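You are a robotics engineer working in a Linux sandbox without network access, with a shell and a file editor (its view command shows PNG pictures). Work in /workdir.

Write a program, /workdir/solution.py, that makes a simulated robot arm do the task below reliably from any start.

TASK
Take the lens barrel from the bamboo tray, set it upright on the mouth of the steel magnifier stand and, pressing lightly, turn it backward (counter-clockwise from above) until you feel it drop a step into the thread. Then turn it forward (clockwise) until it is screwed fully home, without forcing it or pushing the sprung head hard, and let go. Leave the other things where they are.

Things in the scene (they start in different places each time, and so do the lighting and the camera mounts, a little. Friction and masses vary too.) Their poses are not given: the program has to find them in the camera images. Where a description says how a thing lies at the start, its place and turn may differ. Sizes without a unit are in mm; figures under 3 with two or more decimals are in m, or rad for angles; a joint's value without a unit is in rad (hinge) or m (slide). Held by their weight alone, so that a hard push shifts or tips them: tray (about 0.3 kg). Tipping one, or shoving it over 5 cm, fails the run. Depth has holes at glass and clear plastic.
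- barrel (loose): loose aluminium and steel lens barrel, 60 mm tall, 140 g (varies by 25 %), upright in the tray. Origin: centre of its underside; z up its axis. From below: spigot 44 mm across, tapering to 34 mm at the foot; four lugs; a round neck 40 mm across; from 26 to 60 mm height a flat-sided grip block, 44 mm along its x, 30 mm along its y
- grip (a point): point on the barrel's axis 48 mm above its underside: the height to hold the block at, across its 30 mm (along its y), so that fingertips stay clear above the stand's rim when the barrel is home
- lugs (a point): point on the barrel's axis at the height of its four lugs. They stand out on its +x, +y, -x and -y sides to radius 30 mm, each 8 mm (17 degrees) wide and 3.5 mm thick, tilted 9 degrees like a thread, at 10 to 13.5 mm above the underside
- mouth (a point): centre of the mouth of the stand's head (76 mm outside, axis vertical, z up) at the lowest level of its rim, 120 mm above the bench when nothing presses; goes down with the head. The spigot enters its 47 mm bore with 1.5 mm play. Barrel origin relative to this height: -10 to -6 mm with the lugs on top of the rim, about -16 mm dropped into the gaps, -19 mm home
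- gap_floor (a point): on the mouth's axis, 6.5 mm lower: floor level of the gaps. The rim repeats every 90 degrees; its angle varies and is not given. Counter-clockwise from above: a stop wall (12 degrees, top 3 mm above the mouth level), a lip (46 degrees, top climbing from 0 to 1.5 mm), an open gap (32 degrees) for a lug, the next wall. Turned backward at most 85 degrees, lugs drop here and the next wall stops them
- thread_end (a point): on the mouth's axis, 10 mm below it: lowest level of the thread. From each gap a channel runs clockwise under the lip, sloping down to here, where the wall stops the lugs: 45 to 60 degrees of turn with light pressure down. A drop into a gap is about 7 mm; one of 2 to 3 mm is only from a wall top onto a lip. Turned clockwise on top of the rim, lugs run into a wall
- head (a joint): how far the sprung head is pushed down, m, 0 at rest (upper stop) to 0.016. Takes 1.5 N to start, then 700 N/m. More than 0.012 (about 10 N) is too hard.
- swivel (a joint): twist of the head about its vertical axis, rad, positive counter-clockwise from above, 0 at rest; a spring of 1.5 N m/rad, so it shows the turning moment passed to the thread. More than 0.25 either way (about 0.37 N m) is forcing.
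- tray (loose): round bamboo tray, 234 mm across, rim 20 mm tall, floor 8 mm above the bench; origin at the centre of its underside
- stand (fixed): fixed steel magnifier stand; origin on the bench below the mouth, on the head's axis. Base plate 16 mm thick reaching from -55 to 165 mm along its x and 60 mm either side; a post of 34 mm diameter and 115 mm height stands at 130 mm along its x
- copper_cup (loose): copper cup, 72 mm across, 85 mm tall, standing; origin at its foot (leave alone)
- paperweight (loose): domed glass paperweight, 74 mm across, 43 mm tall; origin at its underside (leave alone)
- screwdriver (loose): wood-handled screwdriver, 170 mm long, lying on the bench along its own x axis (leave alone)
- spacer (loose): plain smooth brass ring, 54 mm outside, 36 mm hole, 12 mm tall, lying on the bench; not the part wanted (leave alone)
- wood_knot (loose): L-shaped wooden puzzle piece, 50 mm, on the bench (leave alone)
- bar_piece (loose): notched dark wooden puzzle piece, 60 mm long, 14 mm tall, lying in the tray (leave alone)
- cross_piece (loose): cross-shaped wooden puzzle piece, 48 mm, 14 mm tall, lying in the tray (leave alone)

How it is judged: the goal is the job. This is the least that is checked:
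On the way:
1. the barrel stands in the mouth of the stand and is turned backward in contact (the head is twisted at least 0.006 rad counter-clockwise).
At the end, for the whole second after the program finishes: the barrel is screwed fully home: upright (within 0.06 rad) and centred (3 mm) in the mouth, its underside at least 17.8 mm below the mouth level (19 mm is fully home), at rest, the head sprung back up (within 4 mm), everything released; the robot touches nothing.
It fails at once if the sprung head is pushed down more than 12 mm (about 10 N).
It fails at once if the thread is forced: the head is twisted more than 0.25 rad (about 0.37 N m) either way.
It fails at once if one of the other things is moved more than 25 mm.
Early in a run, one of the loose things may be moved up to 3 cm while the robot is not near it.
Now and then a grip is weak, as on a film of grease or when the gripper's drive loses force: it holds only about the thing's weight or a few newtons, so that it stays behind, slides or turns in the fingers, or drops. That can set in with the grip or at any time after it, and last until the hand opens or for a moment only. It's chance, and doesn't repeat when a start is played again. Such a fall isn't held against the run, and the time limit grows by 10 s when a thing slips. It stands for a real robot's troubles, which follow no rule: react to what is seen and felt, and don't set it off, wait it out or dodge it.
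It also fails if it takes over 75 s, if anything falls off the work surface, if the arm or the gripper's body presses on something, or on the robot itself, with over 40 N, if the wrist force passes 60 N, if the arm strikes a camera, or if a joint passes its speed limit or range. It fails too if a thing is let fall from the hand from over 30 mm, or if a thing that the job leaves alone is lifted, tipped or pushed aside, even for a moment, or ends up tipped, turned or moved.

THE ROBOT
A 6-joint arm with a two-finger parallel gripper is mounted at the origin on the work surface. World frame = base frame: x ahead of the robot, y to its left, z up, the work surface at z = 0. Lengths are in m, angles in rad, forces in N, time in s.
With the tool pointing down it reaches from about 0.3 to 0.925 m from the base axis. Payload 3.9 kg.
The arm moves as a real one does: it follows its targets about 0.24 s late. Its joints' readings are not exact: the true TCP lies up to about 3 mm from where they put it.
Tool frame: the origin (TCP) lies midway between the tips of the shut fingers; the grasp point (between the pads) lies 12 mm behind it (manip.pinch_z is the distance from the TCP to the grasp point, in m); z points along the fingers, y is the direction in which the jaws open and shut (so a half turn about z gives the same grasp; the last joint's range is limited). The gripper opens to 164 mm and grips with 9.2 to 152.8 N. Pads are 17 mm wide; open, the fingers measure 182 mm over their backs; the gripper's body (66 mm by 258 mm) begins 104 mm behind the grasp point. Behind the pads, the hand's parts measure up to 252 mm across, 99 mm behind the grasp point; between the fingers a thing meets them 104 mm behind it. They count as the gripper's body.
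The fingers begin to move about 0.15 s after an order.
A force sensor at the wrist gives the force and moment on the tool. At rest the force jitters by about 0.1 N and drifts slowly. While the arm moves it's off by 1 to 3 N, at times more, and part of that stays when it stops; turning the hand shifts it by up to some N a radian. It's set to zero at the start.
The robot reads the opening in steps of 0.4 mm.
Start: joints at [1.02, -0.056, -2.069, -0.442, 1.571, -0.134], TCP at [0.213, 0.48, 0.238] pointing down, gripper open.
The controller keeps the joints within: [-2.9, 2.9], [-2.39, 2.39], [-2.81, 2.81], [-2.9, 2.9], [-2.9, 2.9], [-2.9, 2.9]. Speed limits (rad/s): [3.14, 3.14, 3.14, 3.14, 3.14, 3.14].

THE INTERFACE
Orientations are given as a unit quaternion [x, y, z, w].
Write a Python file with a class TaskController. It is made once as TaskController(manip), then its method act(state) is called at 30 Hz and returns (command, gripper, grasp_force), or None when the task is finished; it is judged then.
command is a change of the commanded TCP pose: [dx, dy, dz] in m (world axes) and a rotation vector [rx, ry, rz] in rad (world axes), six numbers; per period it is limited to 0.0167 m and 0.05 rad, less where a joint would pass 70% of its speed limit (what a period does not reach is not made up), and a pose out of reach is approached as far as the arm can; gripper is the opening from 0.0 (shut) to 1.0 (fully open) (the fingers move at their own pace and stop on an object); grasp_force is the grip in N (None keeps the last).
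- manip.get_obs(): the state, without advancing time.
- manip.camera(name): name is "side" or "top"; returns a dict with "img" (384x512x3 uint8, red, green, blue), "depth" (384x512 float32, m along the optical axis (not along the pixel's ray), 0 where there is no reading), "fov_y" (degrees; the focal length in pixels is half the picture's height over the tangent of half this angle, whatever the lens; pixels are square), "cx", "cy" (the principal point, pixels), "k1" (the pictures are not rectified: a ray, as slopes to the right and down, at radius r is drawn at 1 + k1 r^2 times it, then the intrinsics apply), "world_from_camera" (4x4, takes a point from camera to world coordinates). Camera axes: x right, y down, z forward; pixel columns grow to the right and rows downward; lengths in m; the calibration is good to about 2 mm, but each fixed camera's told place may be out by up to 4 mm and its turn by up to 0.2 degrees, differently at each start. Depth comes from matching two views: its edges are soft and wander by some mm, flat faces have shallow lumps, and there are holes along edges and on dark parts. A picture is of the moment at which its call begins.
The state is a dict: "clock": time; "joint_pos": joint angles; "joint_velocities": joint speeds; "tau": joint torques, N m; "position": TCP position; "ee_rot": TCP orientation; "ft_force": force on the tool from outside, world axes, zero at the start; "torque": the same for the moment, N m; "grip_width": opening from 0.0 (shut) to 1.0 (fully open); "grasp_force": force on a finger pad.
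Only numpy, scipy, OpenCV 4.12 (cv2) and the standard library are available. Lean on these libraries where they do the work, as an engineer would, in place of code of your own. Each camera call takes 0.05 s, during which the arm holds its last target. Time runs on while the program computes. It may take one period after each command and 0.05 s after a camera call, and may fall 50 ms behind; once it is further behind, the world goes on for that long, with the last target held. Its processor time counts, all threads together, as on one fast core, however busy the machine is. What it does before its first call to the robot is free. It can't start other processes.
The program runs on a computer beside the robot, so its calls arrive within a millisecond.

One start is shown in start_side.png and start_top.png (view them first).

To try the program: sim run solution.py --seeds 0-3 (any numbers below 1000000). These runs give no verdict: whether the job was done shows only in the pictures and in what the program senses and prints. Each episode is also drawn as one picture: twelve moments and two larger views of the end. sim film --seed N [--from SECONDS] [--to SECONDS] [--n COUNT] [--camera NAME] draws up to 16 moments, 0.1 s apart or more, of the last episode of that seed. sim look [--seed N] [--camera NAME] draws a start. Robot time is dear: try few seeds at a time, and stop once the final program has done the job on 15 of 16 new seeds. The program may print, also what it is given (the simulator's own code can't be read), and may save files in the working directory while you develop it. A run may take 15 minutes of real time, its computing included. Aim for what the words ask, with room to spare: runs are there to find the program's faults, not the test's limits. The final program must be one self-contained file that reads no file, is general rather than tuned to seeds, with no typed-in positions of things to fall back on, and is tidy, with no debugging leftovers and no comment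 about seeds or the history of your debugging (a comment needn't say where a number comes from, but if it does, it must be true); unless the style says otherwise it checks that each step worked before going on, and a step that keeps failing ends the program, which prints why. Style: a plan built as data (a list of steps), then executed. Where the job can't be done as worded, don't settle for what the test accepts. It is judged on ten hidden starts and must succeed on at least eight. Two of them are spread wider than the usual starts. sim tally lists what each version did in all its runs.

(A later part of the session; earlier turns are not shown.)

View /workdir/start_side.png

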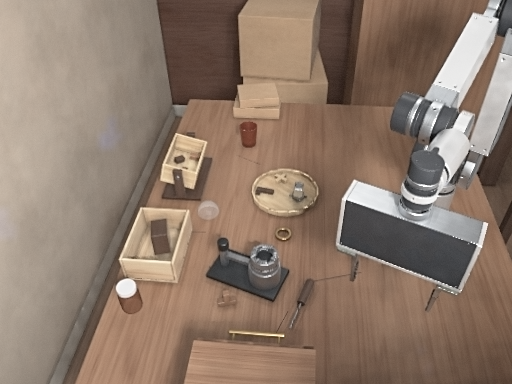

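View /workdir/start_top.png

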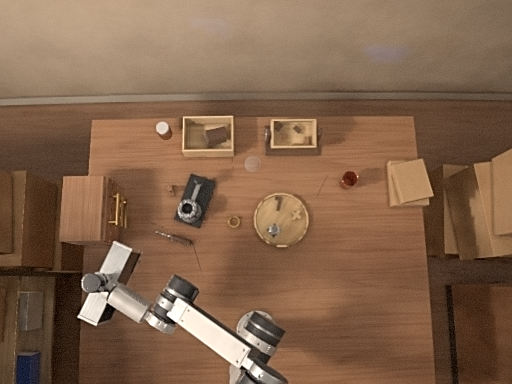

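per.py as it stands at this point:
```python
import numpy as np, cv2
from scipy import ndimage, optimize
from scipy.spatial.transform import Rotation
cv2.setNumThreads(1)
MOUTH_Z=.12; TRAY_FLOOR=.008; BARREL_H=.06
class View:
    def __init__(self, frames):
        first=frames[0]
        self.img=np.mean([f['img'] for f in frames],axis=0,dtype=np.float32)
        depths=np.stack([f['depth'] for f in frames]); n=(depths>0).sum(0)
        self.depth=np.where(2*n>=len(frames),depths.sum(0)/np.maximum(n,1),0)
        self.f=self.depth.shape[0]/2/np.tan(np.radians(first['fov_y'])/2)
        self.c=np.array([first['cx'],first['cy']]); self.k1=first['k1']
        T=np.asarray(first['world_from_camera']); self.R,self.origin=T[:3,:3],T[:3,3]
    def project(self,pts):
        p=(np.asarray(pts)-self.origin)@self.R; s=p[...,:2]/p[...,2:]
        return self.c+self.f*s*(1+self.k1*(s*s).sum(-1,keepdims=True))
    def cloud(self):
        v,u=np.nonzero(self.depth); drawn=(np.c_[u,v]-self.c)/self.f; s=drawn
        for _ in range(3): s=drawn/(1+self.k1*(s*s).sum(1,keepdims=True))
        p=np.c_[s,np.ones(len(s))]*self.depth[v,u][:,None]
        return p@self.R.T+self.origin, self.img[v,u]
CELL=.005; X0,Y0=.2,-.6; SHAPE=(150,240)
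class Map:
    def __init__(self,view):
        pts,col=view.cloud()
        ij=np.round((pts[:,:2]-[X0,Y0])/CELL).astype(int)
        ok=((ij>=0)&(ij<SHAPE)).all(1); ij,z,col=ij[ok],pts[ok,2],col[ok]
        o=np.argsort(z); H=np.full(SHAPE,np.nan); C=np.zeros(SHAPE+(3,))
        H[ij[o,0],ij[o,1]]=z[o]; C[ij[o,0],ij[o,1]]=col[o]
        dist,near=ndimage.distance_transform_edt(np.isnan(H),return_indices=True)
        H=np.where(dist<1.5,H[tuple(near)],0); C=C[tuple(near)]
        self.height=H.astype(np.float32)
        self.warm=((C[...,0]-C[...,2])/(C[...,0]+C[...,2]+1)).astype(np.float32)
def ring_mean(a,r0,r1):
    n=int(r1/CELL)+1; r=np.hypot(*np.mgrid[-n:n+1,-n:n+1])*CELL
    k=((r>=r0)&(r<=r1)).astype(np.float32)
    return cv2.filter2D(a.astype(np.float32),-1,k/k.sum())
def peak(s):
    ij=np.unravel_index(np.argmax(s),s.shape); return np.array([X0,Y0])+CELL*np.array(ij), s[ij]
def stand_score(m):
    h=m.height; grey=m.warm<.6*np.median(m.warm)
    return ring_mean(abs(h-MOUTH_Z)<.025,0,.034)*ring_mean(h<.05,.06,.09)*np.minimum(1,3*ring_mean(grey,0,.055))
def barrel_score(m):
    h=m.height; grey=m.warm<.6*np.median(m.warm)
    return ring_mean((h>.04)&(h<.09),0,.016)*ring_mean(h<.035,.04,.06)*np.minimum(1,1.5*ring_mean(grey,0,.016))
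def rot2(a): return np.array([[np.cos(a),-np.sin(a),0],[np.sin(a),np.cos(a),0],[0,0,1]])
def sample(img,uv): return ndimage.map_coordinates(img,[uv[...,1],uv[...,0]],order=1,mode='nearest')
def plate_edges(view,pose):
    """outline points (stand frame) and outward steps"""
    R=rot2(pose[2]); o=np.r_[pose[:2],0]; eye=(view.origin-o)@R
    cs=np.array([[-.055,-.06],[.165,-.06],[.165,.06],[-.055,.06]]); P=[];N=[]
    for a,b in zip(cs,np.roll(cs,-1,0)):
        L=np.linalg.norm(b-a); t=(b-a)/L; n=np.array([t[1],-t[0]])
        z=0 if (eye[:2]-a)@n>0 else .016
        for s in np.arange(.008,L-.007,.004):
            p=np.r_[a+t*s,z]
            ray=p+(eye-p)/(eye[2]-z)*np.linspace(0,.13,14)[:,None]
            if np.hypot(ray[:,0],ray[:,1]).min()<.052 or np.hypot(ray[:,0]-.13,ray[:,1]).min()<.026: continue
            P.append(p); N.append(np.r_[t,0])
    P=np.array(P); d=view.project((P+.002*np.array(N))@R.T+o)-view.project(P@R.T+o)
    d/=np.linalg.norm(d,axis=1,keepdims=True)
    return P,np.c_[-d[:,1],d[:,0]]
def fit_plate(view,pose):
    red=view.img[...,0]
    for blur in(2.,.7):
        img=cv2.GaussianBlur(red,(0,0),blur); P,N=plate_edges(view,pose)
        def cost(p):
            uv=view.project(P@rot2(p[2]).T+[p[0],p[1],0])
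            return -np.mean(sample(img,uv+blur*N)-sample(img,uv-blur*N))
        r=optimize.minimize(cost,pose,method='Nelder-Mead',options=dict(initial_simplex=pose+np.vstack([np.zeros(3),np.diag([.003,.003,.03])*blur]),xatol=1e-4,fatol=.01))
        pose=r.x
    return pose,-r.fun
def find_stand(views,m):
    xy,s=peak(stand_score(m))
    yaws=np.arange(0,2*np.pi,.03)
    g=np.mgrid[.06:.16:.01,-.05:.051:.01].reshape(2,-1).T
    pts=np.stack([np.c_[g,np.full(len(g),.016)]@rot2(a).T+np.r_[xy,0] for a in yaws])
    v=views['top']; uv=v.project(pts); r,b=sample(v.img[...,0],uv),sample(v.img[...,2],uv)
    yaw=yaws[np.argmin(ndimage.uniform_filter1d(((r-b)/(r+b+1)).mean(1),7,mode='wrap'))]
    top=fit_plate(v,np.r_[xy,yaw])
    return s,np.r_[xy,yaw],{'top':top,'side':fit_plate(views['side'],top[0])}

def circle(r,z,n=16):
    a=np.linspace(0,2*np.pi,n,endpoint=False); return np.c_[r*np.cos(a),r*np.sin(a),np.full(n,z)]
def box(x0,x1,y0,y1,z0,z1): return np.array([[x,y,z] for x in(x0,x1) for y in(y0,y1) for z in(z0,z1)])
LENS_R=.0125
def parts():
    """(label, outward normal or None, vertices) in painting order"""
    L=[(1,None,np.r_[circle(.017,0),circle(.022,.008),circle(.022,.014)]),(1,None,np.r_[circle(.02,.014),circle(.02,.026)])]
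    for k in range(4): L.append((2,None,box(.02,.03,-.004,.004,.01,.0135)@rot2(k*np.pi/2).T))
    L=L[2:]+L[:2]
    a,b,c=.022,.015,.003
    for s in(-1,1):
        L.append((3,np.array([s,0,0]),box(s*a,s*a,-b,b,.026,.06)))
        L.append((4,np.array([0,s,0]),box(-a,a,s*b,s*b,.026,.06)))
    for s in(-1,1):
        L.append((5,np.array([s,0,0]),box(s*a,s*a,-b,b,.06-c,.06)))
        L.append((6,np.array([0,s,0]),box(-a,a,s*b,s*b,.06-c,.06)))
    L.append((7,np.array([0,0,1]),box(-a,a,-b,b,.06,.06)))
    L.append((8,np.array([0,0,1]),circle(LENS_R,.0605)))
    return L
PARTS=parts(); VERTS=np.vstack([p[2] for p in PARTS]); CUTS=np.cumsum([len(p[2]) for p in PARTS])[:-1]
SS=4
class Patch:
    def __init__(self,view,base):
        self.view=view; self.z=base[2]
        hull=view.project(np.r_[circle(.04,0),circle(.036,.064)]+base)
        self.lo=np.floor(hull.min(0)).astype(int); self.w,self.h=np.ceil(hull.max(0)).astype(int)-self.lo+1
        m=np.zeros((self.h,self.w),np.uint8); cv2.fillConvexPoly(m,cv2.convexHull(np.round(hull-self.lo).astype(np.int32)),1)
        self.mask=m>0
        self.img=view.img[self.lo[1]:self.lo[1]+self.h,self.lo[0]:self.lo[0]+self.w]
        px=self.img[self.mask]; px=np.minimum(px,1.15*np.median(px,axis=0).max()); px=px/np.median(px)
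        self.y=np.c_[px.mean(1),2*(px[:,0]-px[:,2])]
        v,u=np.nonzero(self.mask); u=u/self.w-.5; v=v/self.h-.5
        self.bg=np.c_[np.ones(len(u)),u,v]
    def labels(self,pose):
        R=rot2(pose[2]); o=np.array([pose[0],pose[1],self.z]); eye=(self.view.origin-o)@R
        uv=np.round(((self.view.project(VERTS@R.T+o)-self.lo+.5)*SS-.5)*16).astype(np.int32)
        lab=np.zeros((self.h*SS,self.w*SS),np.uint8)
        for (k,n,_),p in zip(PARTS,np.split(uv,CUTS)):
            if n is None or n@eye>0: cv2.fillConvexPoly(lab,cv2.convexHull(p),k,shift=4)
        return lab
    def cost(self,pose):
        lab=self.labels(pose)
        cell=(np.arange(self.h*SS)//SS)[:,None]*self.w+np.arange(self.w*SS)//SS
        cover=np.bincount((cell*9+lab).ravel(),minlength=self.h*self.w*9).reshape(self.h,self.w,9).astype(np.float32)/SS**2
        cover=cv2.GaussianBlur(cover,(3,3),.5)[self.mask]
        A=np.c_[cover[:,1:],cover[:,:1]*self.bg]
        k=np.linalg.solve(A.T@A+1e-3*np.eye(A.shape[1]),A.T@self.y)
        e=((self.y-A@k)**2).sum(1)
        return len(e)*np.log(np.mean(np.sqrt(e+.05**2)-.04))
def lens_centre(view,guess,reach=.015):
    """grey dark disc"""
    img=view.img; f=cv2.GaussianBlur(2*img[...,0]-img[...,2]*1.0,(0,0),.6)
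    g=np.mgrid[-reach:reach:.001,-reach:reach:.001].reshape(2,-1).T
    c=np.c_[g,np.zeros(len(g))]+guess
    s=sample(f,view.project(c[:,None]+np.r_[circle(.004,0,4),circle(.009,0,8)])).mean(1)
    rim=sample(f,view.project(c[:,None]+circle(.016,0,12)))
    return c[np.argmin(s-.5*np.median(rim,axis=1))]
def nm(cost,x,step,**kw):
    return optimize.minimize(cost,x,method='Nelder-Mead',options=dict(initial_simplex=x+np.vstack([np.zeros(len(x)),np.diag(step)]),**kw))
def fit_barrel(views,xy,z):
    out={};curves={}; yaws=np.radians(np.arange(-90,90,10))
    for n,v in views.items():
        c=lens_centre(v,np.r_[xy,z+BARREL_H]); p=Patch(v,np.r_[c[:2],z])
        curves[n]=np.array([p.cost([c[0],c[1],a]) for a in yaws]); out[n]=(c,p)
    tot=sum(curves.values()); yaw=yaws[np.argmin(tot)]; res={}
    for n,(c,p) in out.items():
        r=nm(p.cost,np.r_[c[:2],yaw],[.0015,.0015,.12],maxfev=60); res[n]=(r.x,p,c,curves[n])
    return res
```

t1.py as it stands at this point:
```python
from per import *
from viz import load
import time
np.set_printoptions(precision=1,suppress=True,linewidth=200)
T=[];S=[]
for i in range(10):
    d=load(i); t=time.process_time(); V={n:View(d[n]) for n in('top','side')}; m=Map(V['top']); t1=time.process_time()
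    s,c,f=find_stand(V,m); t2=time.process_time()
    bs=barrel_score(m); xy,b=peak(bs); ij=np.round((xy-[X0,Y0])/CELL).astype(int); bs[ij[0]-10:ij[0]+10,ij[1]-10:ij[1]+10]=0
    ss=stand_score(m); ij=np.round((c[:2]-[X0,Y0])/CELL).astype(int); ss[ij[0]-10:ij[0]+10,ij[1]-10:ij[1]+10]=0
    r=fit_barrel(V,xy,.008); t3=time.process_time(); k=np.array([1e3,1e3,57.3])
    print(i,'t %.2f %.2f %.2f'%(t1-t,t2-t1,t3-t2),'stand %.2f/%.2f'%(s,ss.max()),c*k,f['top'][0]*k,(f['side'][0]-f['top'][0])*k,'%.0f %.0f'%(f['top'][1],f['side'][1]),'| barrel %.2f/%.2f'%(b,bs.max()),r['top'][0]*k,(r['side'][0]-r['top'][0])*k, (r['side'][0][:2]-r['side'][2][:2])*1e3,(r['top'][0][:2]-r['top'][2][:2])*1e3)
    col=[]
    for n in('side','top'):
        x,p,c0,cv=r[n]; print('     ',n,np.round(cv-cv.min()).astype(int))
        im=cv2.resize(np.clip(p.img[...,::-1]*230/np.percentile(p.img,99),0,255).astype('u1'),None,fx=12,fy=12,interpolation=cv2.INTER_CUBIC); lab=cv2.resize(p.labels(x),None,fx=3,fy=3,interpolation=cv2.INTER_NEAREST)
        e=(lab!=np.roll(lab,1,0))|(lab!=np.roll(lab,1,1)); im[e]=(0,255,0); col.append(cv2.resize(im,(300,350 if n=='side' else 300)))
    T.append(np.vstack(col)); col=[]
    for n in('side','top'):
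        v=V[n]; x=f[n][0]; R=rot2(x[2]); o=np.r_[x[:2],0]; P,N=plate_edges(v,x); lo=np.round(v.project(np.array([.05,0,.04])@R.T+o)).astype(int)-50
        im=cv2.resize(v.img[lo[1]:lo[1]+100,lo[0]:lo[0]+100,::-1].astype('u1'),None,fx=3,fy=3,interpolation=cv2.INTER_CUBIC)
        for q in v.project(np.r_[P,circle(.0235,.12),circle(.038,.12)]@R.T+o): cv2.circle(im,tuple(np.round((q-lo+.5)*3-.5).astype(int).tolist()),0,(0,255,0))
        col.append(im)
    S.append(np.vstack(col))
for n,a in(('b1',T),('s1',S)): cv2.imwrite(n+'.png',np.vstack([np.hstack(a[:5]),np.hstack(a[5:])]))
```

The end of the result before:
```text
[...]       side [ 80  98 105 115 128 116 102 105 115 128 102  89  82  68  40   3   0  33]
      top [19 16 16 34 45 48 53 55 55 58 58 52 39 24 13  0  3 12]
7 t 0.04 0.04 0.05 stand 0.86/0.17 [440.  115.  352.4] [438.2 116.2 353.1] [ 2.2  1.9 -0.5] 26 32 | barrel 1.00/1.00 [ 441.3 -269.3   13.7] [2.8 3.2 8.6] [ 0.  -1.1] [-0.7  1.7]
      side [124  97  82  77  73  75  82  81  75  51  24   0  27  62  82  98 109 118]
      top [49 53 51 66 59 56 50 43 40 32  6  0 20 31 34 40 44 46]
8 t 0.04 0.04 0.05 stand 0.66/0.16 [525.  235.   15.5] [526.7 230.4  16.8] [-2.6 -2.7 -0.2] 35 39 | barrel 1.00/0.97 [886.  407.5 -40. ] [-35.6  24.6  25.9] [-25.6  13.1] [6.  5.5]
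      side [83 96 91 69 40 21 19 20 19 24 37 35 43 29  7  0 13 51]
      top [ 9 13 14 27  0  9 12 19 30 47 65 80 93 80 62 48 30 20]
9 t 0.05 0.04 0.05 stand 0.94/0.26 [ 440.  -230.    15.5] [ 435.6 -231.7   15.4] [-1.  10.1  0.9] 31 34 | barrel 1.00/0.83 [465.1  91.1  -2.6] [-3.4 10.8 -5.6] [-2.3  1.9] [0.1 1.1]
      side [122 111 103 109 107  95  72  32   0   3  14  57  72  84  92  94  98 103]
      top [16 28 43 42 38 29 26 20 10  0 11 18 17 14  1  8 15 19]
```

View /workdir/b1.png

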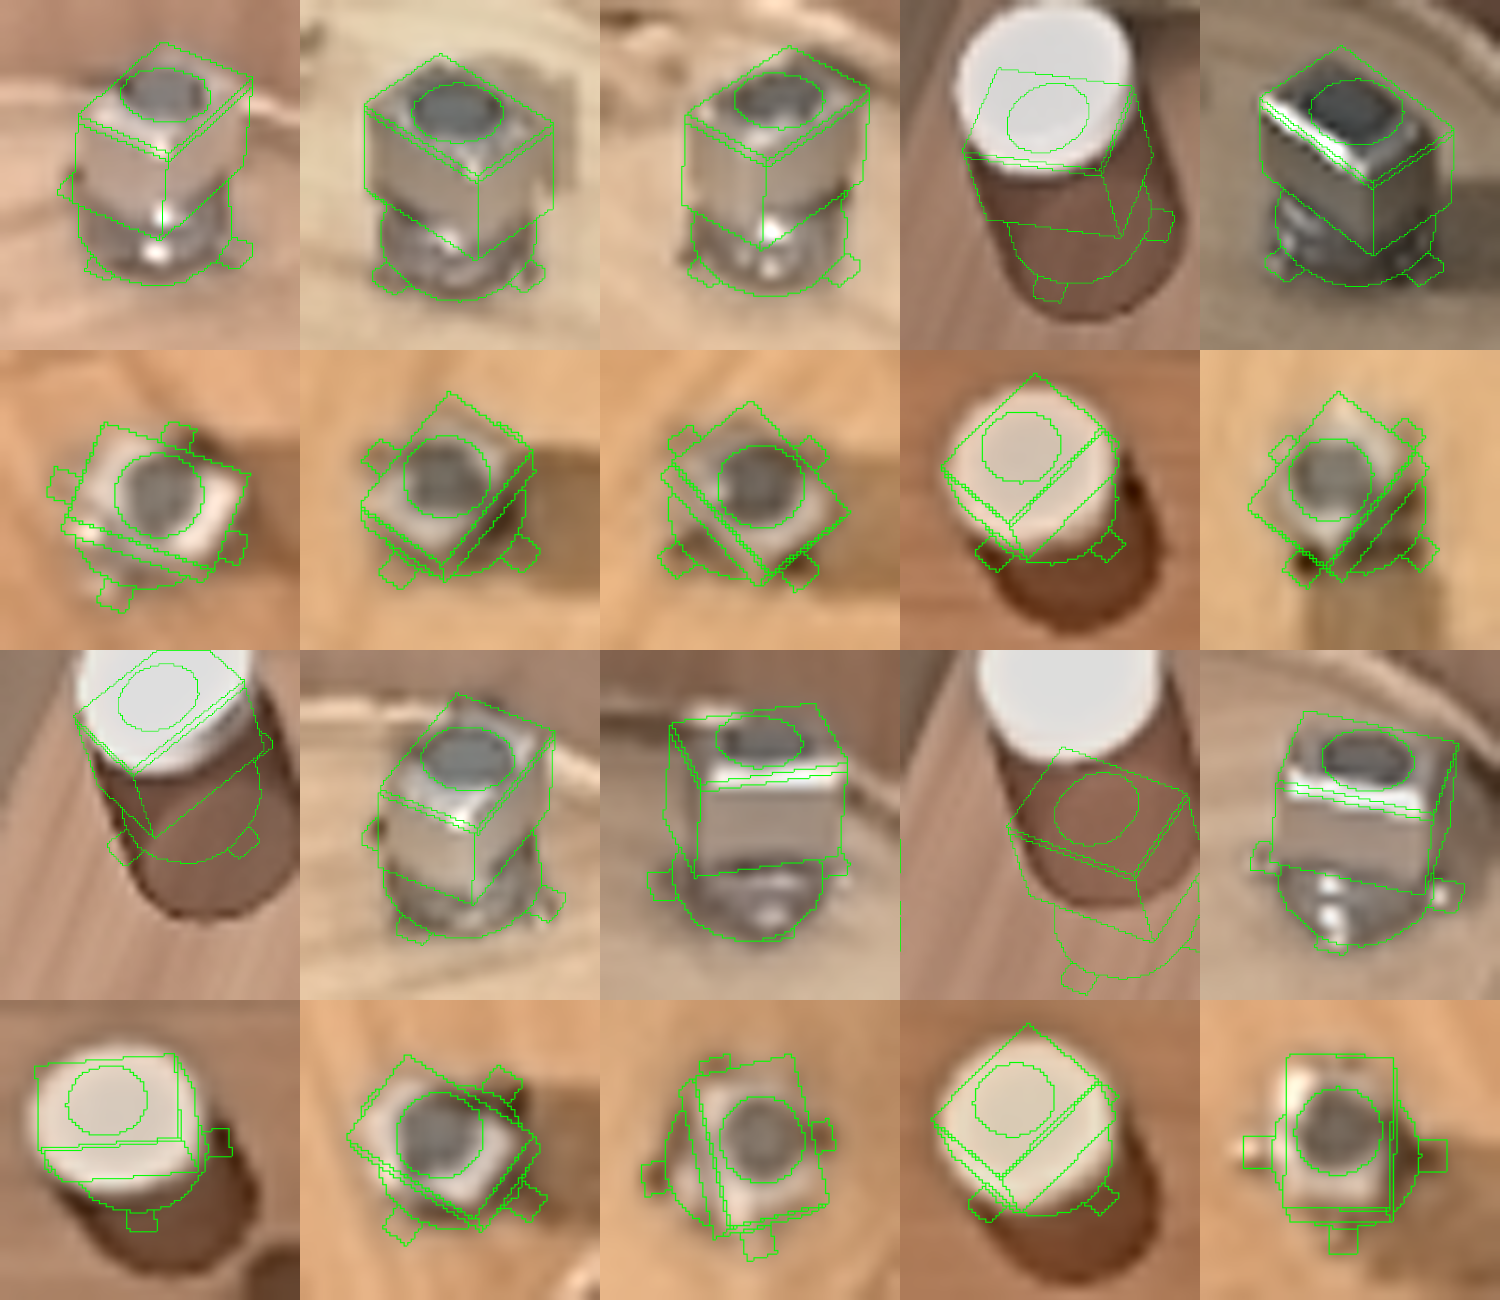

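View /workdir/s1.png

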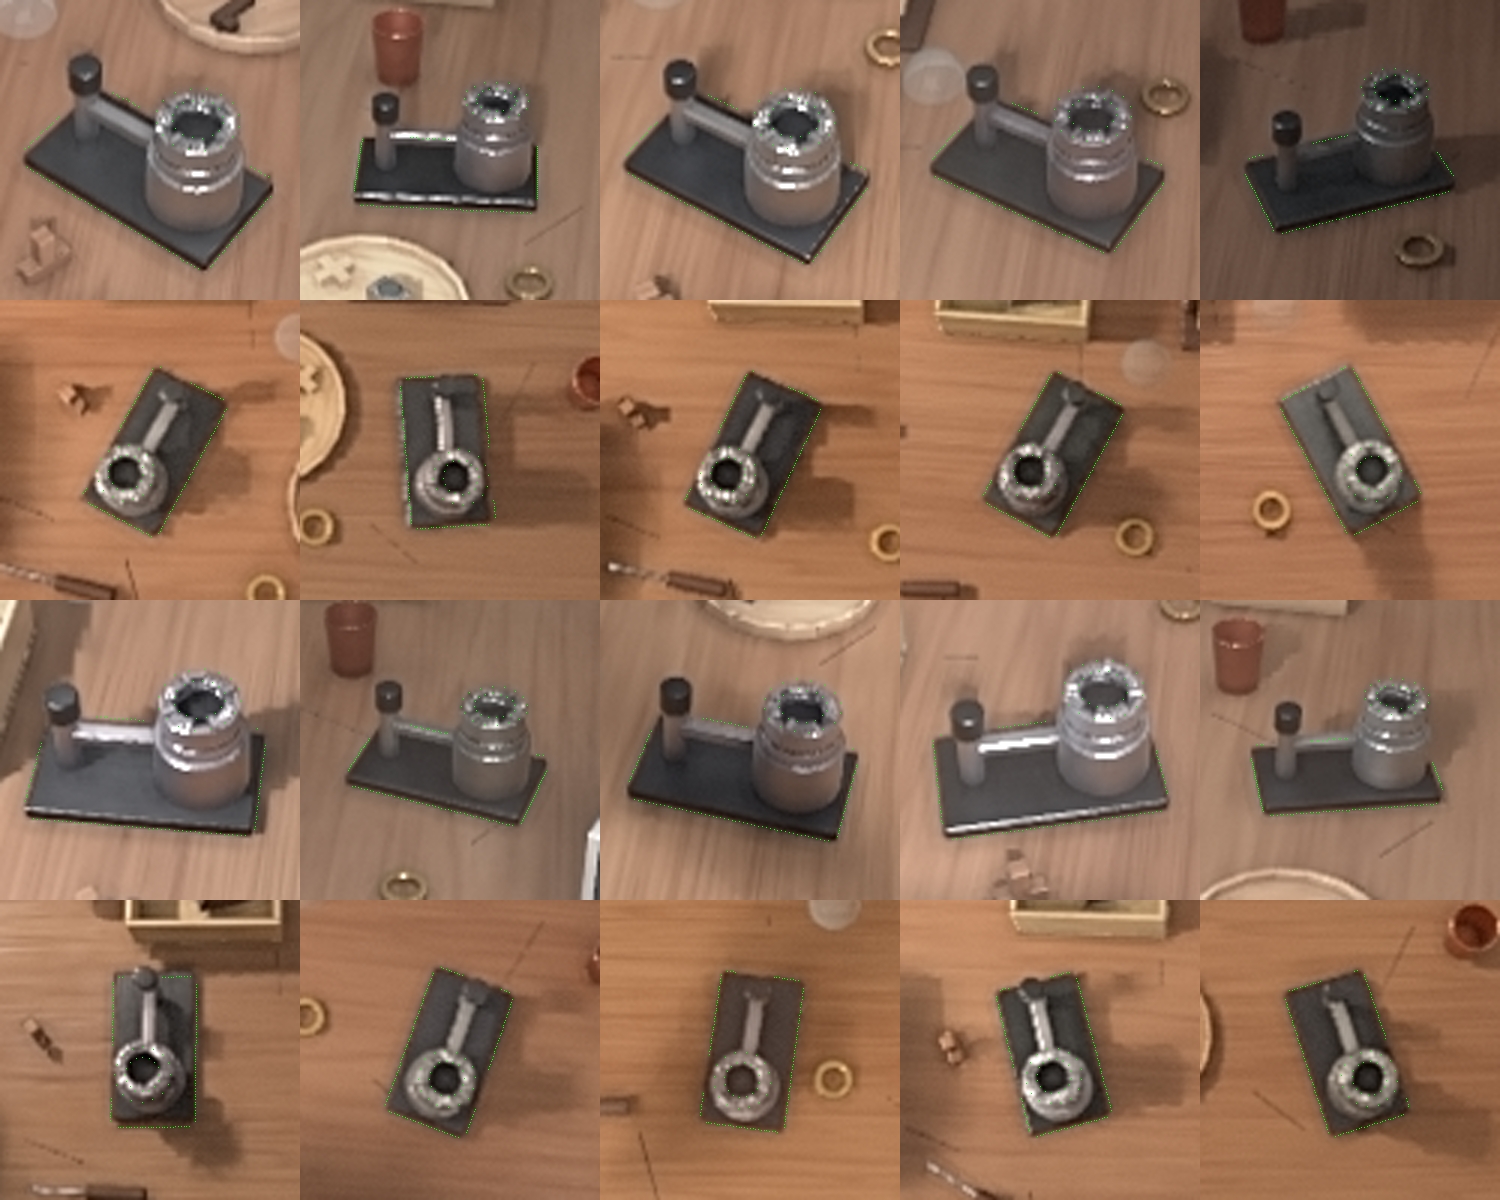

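```bash
cd /workdir; python3 - <<'E'
s=open('per.py').read()
a=s.index("    a,b,c=.022,.015,.003"); b=s.index("    return L\n")
s=s[:a]+'''    a,b,c=.0215,.0145,.003
    L.append((5,None,np.r_[box(-a,a,-b+c,b-c,.027,.058),box(-a+c,a-c,-b,b,.027,.058)]))
    for s in(-1,1):
        L.append((3,np.array([s,0,0]),box(s*a,s*a,-b+c,b-c,.027,.06-c)))
        L.append((4,np.array([0,s,0]),box(-a+c,a-c,s*b,s*b,.027,.06-c)))
        L.append((6,np.array([0,s,0]),np.r_[box(-a+c,a-c,s*b,s*b,.06-c,.06-c),box(-a+c,a-c,s*(b-c),s*(b-c),.06,.06)]))
    L.append((7,np.array([0,0,1]),box(-a+c,a-c,-b+c,b-c,.06,.06)))
    L.append((8,np.array([0,0,1]),circle(LENS_R,.0605)))
'''+s[b:]
s=s.replace("LENS_R=.0125","LENS_R=.011")
s=s.replace("return c[np.argmin(s-.5*np.median(rim,axis=1))]","k=np.argmin(s-.5*np.median(rim,axis=1)); lens_centre.q=s[k]/np.median(rim[k]); return c[k]")
s+='''
def find_barrel(views,m):
    s=barrel_score(m); out=[]
    for _ in range(4):
        xy,b=peak(s); ij=np.round((xy-[X0,Y0])/CELL).astype(int); s[max(ij[0]-10,0):ij[0]+10,max(ij[1]-10,0):ij[1]+10]=0
        if b<.25: break
        lens_centre(views['top'],np.r_[xy,.068]); out.append((round(float(lens_centre.q),2),round(float(b),2),xy))
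    find_barrel.o=out
    return min(out,key=lambda o:o[0]-o[1]*.3)[2]
'''
open('per.py','w').write(s)
s=open('t1.py').read()
s=s.replace("r=fit_barrel(V,xy,.008)","xy=find_barrel(V,m); print(find_barrel.o); r=fit_barrel(V,xy,.008)")
open('t1.py','w').write(s)
E
OMP_NUM_THREADS=1 python3 t1.py
cat > exp1_body.py <<'E'
import pickle,time
DT=1/30
def down(yaw): return Rotation.from_euler('z',yaw)*Rotation.from_euler('x',np.pi)
class TaskController:
    def __init__(s,m):
        s.m=m; s.st=m.get_obs(); s.p=s.st['position'].copy(); s.r=Rotation.from_quat(s.st['ee_rot']); s.g=1.; s.f=20.; s.log=[]; s.tag=''; s.pics={}
        s.gen=s.run()
    def act(s,st):
        s.st=st; p,r=s.p.copy(),s.r
        try: next(s.gen)
        except StopIteration:
            pickle.dump((s.log,s.pics),open('/workdir/data/log_%d.pkl'%time.time_ns(),'wb')); return None
        s.log.append(dict(st,cp=s.p.copy(),cr=s.r.as_quat(),tag=s.tag,g=s.g))
        return np.r_[s.p-p,(s.r*r.inv()).as_rotvec()],s.g,s.f
    def look(s,names=('top','side')):
        fr={n:[s.m.camera(n) for _ in range(3)] for n in names}; s.pics[s.tag]=fr
        return {n:View(f) for n,f in fr.items()}
    def wait(s,t):
        for _ in range(int(t/DT)): yield
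    def move(s,p,yaw,v=.25,w=1.0,settle=.4):
        p0,r0=s.p.copy(),s.r; rv=(down(yaw)*r0.inv()).as_rotvec(); p=np.array(p)
        n=int(max(np.linalg.norm(p-p0)/v*1.57,np.linalg.norm(rv)/w*1.2,.4)/DT)
        for i in range(1,n+1):
            k=.5-.5*np.cos(np.pi*i/n) if np.linalg.norm(rv)<.5 else .5*i/n+.5*(.5-.5*np.cos(np.pi*i/n)); s.p=p0+k*(p-p0); s.r=Rotation.from_rotvec(k*rv)*r0; yield
        yield from s.wait(settle)
    def run(s):
        s.tag='look'; V=s.look(); m=Map(V['top']); _,_,f=find_stand(V,m); b=fit_barrel(V,find_barrel(V,m),.008)
        B=(b['top'][0]+b['side'][0])/2; print('barrel',b['top'][0],b['side'][0],'stand',f)
        y1=B[2]+np.pi/2; y1=y1-np.pi if y1>2 else y1; z=.056-.0115
        s.tag='go'; s.g=.09/.164; yield from s.move([B[0],B[1],.19],y1,v=.35)
        s.tag='hover'; s.look(('side',)); yield from s.move([B[0],B[1],z],y1)
        s.tag='c1'; s.g=0; s.f=15; yield from s.wait(1.5); print('w',s.st['grip_width']*164,s.st['grasp_force'])
        s.tag='o1'; s.g=.085/.164; yield from s.wait(.8); s.look(('side',))
        s.tag='rot'; yield from s.move([B[0],B[1],z],B[2])
        s.tag='c2'; s.g=0; s.f=15; yield from s.wait(1.5); print('w',s.st['grip_width']*164,s.st['grasp_force'])
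        s.tag='o2'; s.g=.085/.164; yield from s.wait(.8); V=s.look(('side',)); b2=fit_barrel(V,B[:2],.008); print('after',b2['side'][0],s.st['position'])
        es=b2['side'][0][:2]-s.st['position'][:2]; et=es+b['top'][0][:2]-b['side'][0][:2]
        S=(f['top'][0][:2]-et+f['side'][0][:2]-es)/2; print('es',es,'et',et,'S',f['top'][0][:2]-et,f['side'][0][:2]-es)
        s.tag='c3'; s.g=0; s.f=40; yield from s.wait(1.5); print('w',s.st['grip_width']*164,s.st['grasp_force'])
        s.tag='lift'; yield from s.move([B[0],B[1],.19],B[2])
        s.tag='carry'; yield from s.move([S[0],S[1],.19],0.)
        zm=.12+.0365
        s.tag='low'; yield from s.move([S[0],S[1],zm+.008],0.,settle=.8); s.look(('side',))
        F0=s.st['ft_force'].copy(); s.tag='seat'
        for i in range(150):
            F=s.st['ft_force']-F0; v=np.zeros(3); v[2]=np.clip((F[2]-4)*.002,-.008,.008)
            n=np.linalg.norm(F[:2]); v[:2]=F[:2]/max(n,1e-6)*min(max(n-.7,0)*.0006,.004); s.p=s.p+v*DT; yield
        s.tag='hold'; yield from s.wait(.5); print('seat',s.st['position'],s.st['position'][2]-zm,s.st['ft_force']-F0)
        T0=s.st['torque'][2]
        def turn(w,mx,lim,dz=0):
            for i in range(int(mx/abs(w)/DT)):
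                F=s.st['ft_force']-F0; v=np.zeros(3); v[2]=dz*abs(w)
                n=np.linalg.norm(F[:2]); v[:2]=F[:2]/max(n,1e-6)*min(max(n-2,0)*.0004,.003); s.p=s.p+v*DT
                s.r=Rotation.from_rotvec([0,0,w*DT])*s.r
                if abs(s.st['torque'][2]-T0)>lim: print('stop',np.degrees(i*w*DT)); break
                yield
            s.r=Rotation.from_rotvec([0,0,-w*DT])*s.r; yield
            for _ in range(6): s.r=Rotation.from_rotvec([0,0,-w*DT])*s.r; yield
            yield from s.wait(.5)
        s.tag='back'; yield from turn(.35,1.8,.12)
        s.tag='seat2'
        for i in range(90):
            F=s.st['ft_force']-F0; s.p=s.p+np.array([0,0,np.clip((F[2]-4)*.002,-.008,.008)])*DT; yield
        print('seat2',s.st['position'][2]-zm)
        s.tag='fwd'; yield from turn(-.3,1.5,.15,-.003)
        s.tag='end'; s.look(('side',)); s.p=s.p+[0,0,.002]; yield from s.wait(.6); s.g=.5; yield from s.wait(.8)
        yield from s.move(s.p+[0,0,.08],0); s.tag='fin'; s.look(('side',))
E
cat per.py exp1_body.py > exp1.py
cat > plot.py <<'E'
import pickle,sys,glob,numpy as np,cv2
from scipy.spatial.transform import Rotation as R
def yaw(q): m=R.from_quat(q).as_matrix(); return np.degrees(np.unwrap(np.arctan2(m[:,1,0],m[:,0,0])))
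f=sorted(glob.glob('data/log_*'))[int(sys.argv[1])]; L,_=pickle.load(open(f,'rb'))
t0,t1=(float(sys.argv[2]),float(sys.argv[3])) if len(sys.argv)>2 else (0,999)
L=[l for l in L if t0<=l['clock']<=t1]; A=lambda k:np.array([l[k] for l in L]); t=A('clock')
P,C=A('position')*1e3,A('cp')*1e3
rows=[('Fxy',A('ft_force')[:,:2]),('Fz',A('ft_force')[:,2:]),('Txy',A('torque')[:,:2]),('Tz',A('torque')[:,2:]),('z,cz',np.c_[P[:,2],C[:,2]]),('xy,cxy',np.c_[P[:,:2]-P[-1,:2],C[:,:2]-P[-1,:2]]),('yaw',np.c_[yaw(A('ee_rot')),yaw(A('cr'))]),('w,gf',np.c_[A('grip_width')*164,A('grasp_force')])]
W,H=1500,165; im=np.full((H*len(rows)+20,W,3),255,'u1'); X=lambda x:(70+(x-t[0])/(t[-1]-t[0])*(W-80))
for i,(n,y) in enumerate(rows):
    lo,hi=y.min(),y.max()+1e-9; Y=lambda v:i*H+H-8-(v-lo)/(hi-lo)*(H-16)
    for v in np.linspace(lo,hi,5): cv2.line(im,(70,int(Y(v))),(W,int(Y(v))),(225,)*3); cv2.putText(im,'%.4g'%v,(0,int(Y(v))+4),0,.4,(0,0,0))
    for j in range(y.shape[1]): cv2.polylines(im,[np.c_[X(t),Y(y[:,j])].astype('i4')],False,[(0,0,220),(0,150,0),(220,0,0),(200,0,200)][j],1,cv2.LINE_AA)
    cv2.putText(im,n,(75,i*H+20),0,.6,(0,0,0))
k=0
for a,b in zip(L,L[1:]):
    if a['tag']!=b['tag']: x=int(X(b['clock'])); k+=1; cv2.line(im,(x,0),(x,H*8),(180,)*3); cv2.putText(im,'%s %.1f'%(b['tag'],b['clock']),(x,H*8+14-12*(k%3)),0,.4,(0,0,0))
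cv2.imwrite('plot.png',im)
E
sim run exp1.py --seeds 1; python3 plot.py -1; ls pics
```

View /workdir/plot.png

```text
[(0.7, 1.0, array([ 0.5, -0.1])), (0.95, 0.85, array([0.9, 0.4])), (0.98, 0.69, array([0.8, 0.2])), (0.79, 0.6, array([0.8, 0.3]))]
0 t 0.05 0.04 0.06 stand 0.96/0.32 [480.  260.  333.5] [486.4 260.2 332.3] [-6.4 -0.5  0.3] 36 43 | barrel 1.00/0.85 [ 454.8 -123.4   63.7] [-6.   4.7 -4. ] [-0.3 -1.7] [-2.2 -0.4]
      side [83 91 89 81 71 62 59 68 69 76 75 70 61 44 21  0 16 46]
      top [36 50 60 64 60 52 55 54 69 83 83 76 62 39 15  0  1 15]
[(0.69, 1.0, array([0.6, 0.1])), (0.95, 1.0, array([0.9, 0.4])), (0.81, 0.56, array([ 0.6, -0.2])), (0.91, 0.39, array([ 0.6, -0.2]))]
1 t 0.04 0.05 0.06 stand 0.96/0.19 [ 480.  -200.     6.9] [ 481.7 -205.9    4.9] [-0.9  6.5 -0.2] 29 49 | barrel 1.00/1.00 [562.2  86.8 -35.7] [-0.9  2.5  1.5] [-2.7  4.4] [-0.8 -0.2]
      side [114 127  98  73  47  21   0  23  34  31  39  33  32  35  26  25  56  90]
      top [58 61 58 43 22  2  0 30 57 80 91 92 80 60 48 48 52 54]
[(0.68, 1.0, array([ 0.5, -0.2])), (0.95, 0.78, array([0.9, 0.4])), (0.96, 0.59, array([0.6, 0.2])), (0.98, 0.58, array([0.9, 0.2]))]
2 t 0.04 0.04 0.06 stand 0.96/0.34 [515.  265.  336.9] [514.2 266.5 336.8] [1.1 3.4 0. ] 34 45 | barrel 1.00/0.78 [ 467.8 -160.2   47.3] [2.1 9.4 0.3] [-3.  -0.9] [-1.2  1.8]
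      side [79 99 92 82 61 68 70 78 77 60 42 33 24  2  0 13 37 59]
      top [67 78 83 76 56 62 79 91 95 87 75 59 25  0  9 23 35 54]
[(0.95, 1.0, array([0.9, 0.4])), (0.63, 0.84, array([ 0.6, -0.3])), (0.85, 0.57, array([0.7, 0.1])), (0.69, 0.49, array([0.6, 0.1]))]
3 t 0.04 0.04 0.06 stand 0.45/0.26 [535.  145.  336.9] [531.6 146.3 336. ] [4.4 5.3 0.4] 32 33 | barrel 1.00/0.84 [ 555.5 -286.6   14.9] [7.2 9.2 3.2] [-0.4  1.6] [-1.5  2.4]
      side [151 151 137 124 122 132 133 119  94  63  31   0  35  68  96 116 136 146]
      top [100 106 109 126 132 124 118 102  81  43   7   0  27  59  73  76  86  99]
[(0.72, 1.0, array([0.5, 0.3])), (0.95, 1.0, array([0.9, 0.4])), (0.95, 0.7, array([0.8, 0.2])), (0.9, 0.65, array([ 0.6, -0.1]))]
4 t 0.04 0.04 0.06 stand 0.71/0.18 [ 445.  -105.    24.1] [ 439.6 -110.    25.7] [ 7.8 -9.   0.2] 27 21 | barrel 1.00/1.00 [483.5 281.4 -39.6] [ 1.9 -6.8 -0.2] [-1.6  1.6] [0.5 0.4]
      side [234 235 211 161  72   0  42 112 160 190 205 204 208 207 193 195 200 219]
      top [67 62 50 39 18  0 11 23 38 49 63 70 74 73 64 71 72 71]
[(0.96, 0.95, array([0.9, 0.4])), (0.65, 0.86, array([ 0.5, -0.3])), (0.96, 0.61, array([0.9, 0.3])), (0.68, 0.55, array([0.7, 0.3]))]
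5 t 0.04 0.05 0.06 stand 0.86/0.22 [550.  275.    1.7] [538.7 276.9  -0.1] [10.2 -1.8  0.9] 21 42 | barrel 0.95/0.86 [ 470.3 -293.8   -8.2] [ 2.7  3.1 -9.1] [1.  2.3] [-0.7  1.2]
      side [53 68 68 76 73 55 25  0  4 17 40 57 75 76 74 69 64 53]
      top [ 95 103 102  98  91  79  54  22   0  14  40  51  57  67  74  78  77  83]
[(0.69, 1.0, array([0.4, 0.2])), (0.96, 0.71, array([0.9, 0.4])), (0.95, 0.55, array([ 0.5, -0.2])), (0.8, 0.42, array([0.8, 0.3]))]
6 t 0.04 0.04 0.06 stand 0.93/0.27 [ 415. -195.  349.] [ 414.8 -188.5  344.4] [2.3 1.  0.1] 29 29 | barrel 1.00/0.71 [412.3 171.   60.9] [2.9 4.9 2.6] [-3.7  1. ] [-1.7  0. ]
      side [ 76 109 123 136 137 118 112 121 131 122 111  97  87  62  31   0  10  46]
      top [25 32 32 33 57 56 59 65 67 68 73 72 62 33 12  0  5 13]
[(0.74, 1.0, array([ 0.4, -0.3])), (0.95, 1.0, array([0.9, 0.4])), (0.99, 0.55, array([0.5, 0.1])), (1.01, 0.38, array([ 0.9, -0.2]))]
7 t 0.04 0.04 0.06 stand 0.86/0.17 [440.  115.  352.4] [438.2 116.2 353.1] [ 2.2  1.9 -0.5] 26 32 | barrel 1.00/1.00 [ 441.3 -269.7   13.9] [ 0.5  3.6 -1.3] [-2.1 -1.2] [-0.7  1.3]
      side [122 105  93  85  86  91  92  89  71  47   6   0  20  55  83 104 113 121]
      top [77 73 67 80 85 79 72 64 52 28  5  0 31 47 51 59 67 73]
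[(0.97, 1.0, array([0.9, 0.4])), (0.69, 0.97, array([ 0.5, -0.2])), (1.01, 0.61, array([0.6, 0.3])), (0.96, 0.42, array([0.9, 0.1]))]
8 t 0.04 0.05 0.06 stand 0.66/0.16 [525.  235.   15.5] [526.7 230.4  16.8] [-2.6 -2.7 -0.2] 35 39 | barrel 1.00/0.97 [ 503.9 -219.6  -18. ] [-2.5 -3.7 -0.8] [-0.6 -0.3] [-0.1  0.4]
      side [110 109  94  79  63  43  20   0  10  41  66  84  98 103 100  82  77  94]
      top [73 91 98 96 78 52 26  0 18 50 69 78 76 69 64 51 37 54]
[(0.68, 1.0, array([0.5, 0.1])), (0.96, 0.83, array([0.9, 0.4])), (0.83, 0.55, array([0.8, 0.2])), (0.79, 0.53, array([ 0.5, -0.2]))]
9 t 0.04 0.04 0.07 stand 0.94/0.26 [ 440.  -230.    15.5] [ 435.6 -231.7   15.4] [-1.  10.1  0.9] 31 34 | barrel 1.00/0.83 [464.8  91.3  -1.4] [-3.3 10.7 -4.3] [-2.4  2.1] [-0.2  1.3]
      side [174 165 148 149 146 136 111  65  25   0  44  77 107 120 124 131 140 152]
      top [27 35 52 54 50 47 37 28 13  0  9 18 18 18 15 10 15 22]
seed 1: ran (37.36 s, 0.12 s of it while the program computed)
  peaks (forces smoothed over 0.04 s; joint_speed as a share of its limit): {'wrist_N': 9.31, 'joint_speed': 0.34}
  printed:
    barrel [ 0.48317456  0.28152716 -0.65888173] [ 0.48539673  0.27464799 -0.69484889] stand {'top': (array([ 0.43963716, -0.11003889,  0.44860572]), np.float64(27.499725341796875)), 'side': (array([ 0.44736053, -0.11903231,  0.45158798]), np.float64(21.354616165161133))}
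    w 43.76398878459101 14.998693764209747
    w 29.839083262221138 14.994513541460037
    after [ 0.48122268  0.27927622 -0.81736826] [0.48465667 0.2784741  0.04514311]
    es [-0.00343399  0.00080212] et [-0.00565617  0.00768129] S [ 0.44529332 -0.11772018] [ 0.45079453 -0.11983443]
    w 29.839083262221138 39.99081552028656
    seat [ 0.44819686 -0.11845643  0.13851605] -0.017983948490202073 [ 0.84897367 -0.30896265  4.20905597]
    stop 14.705916741691128
    seat2 -0.018227717389986825
    stop -69.90085100596043
seed 1 drawn, picture: /workdir/pics/film_11_1.png
1 run
film_11_1.png
```

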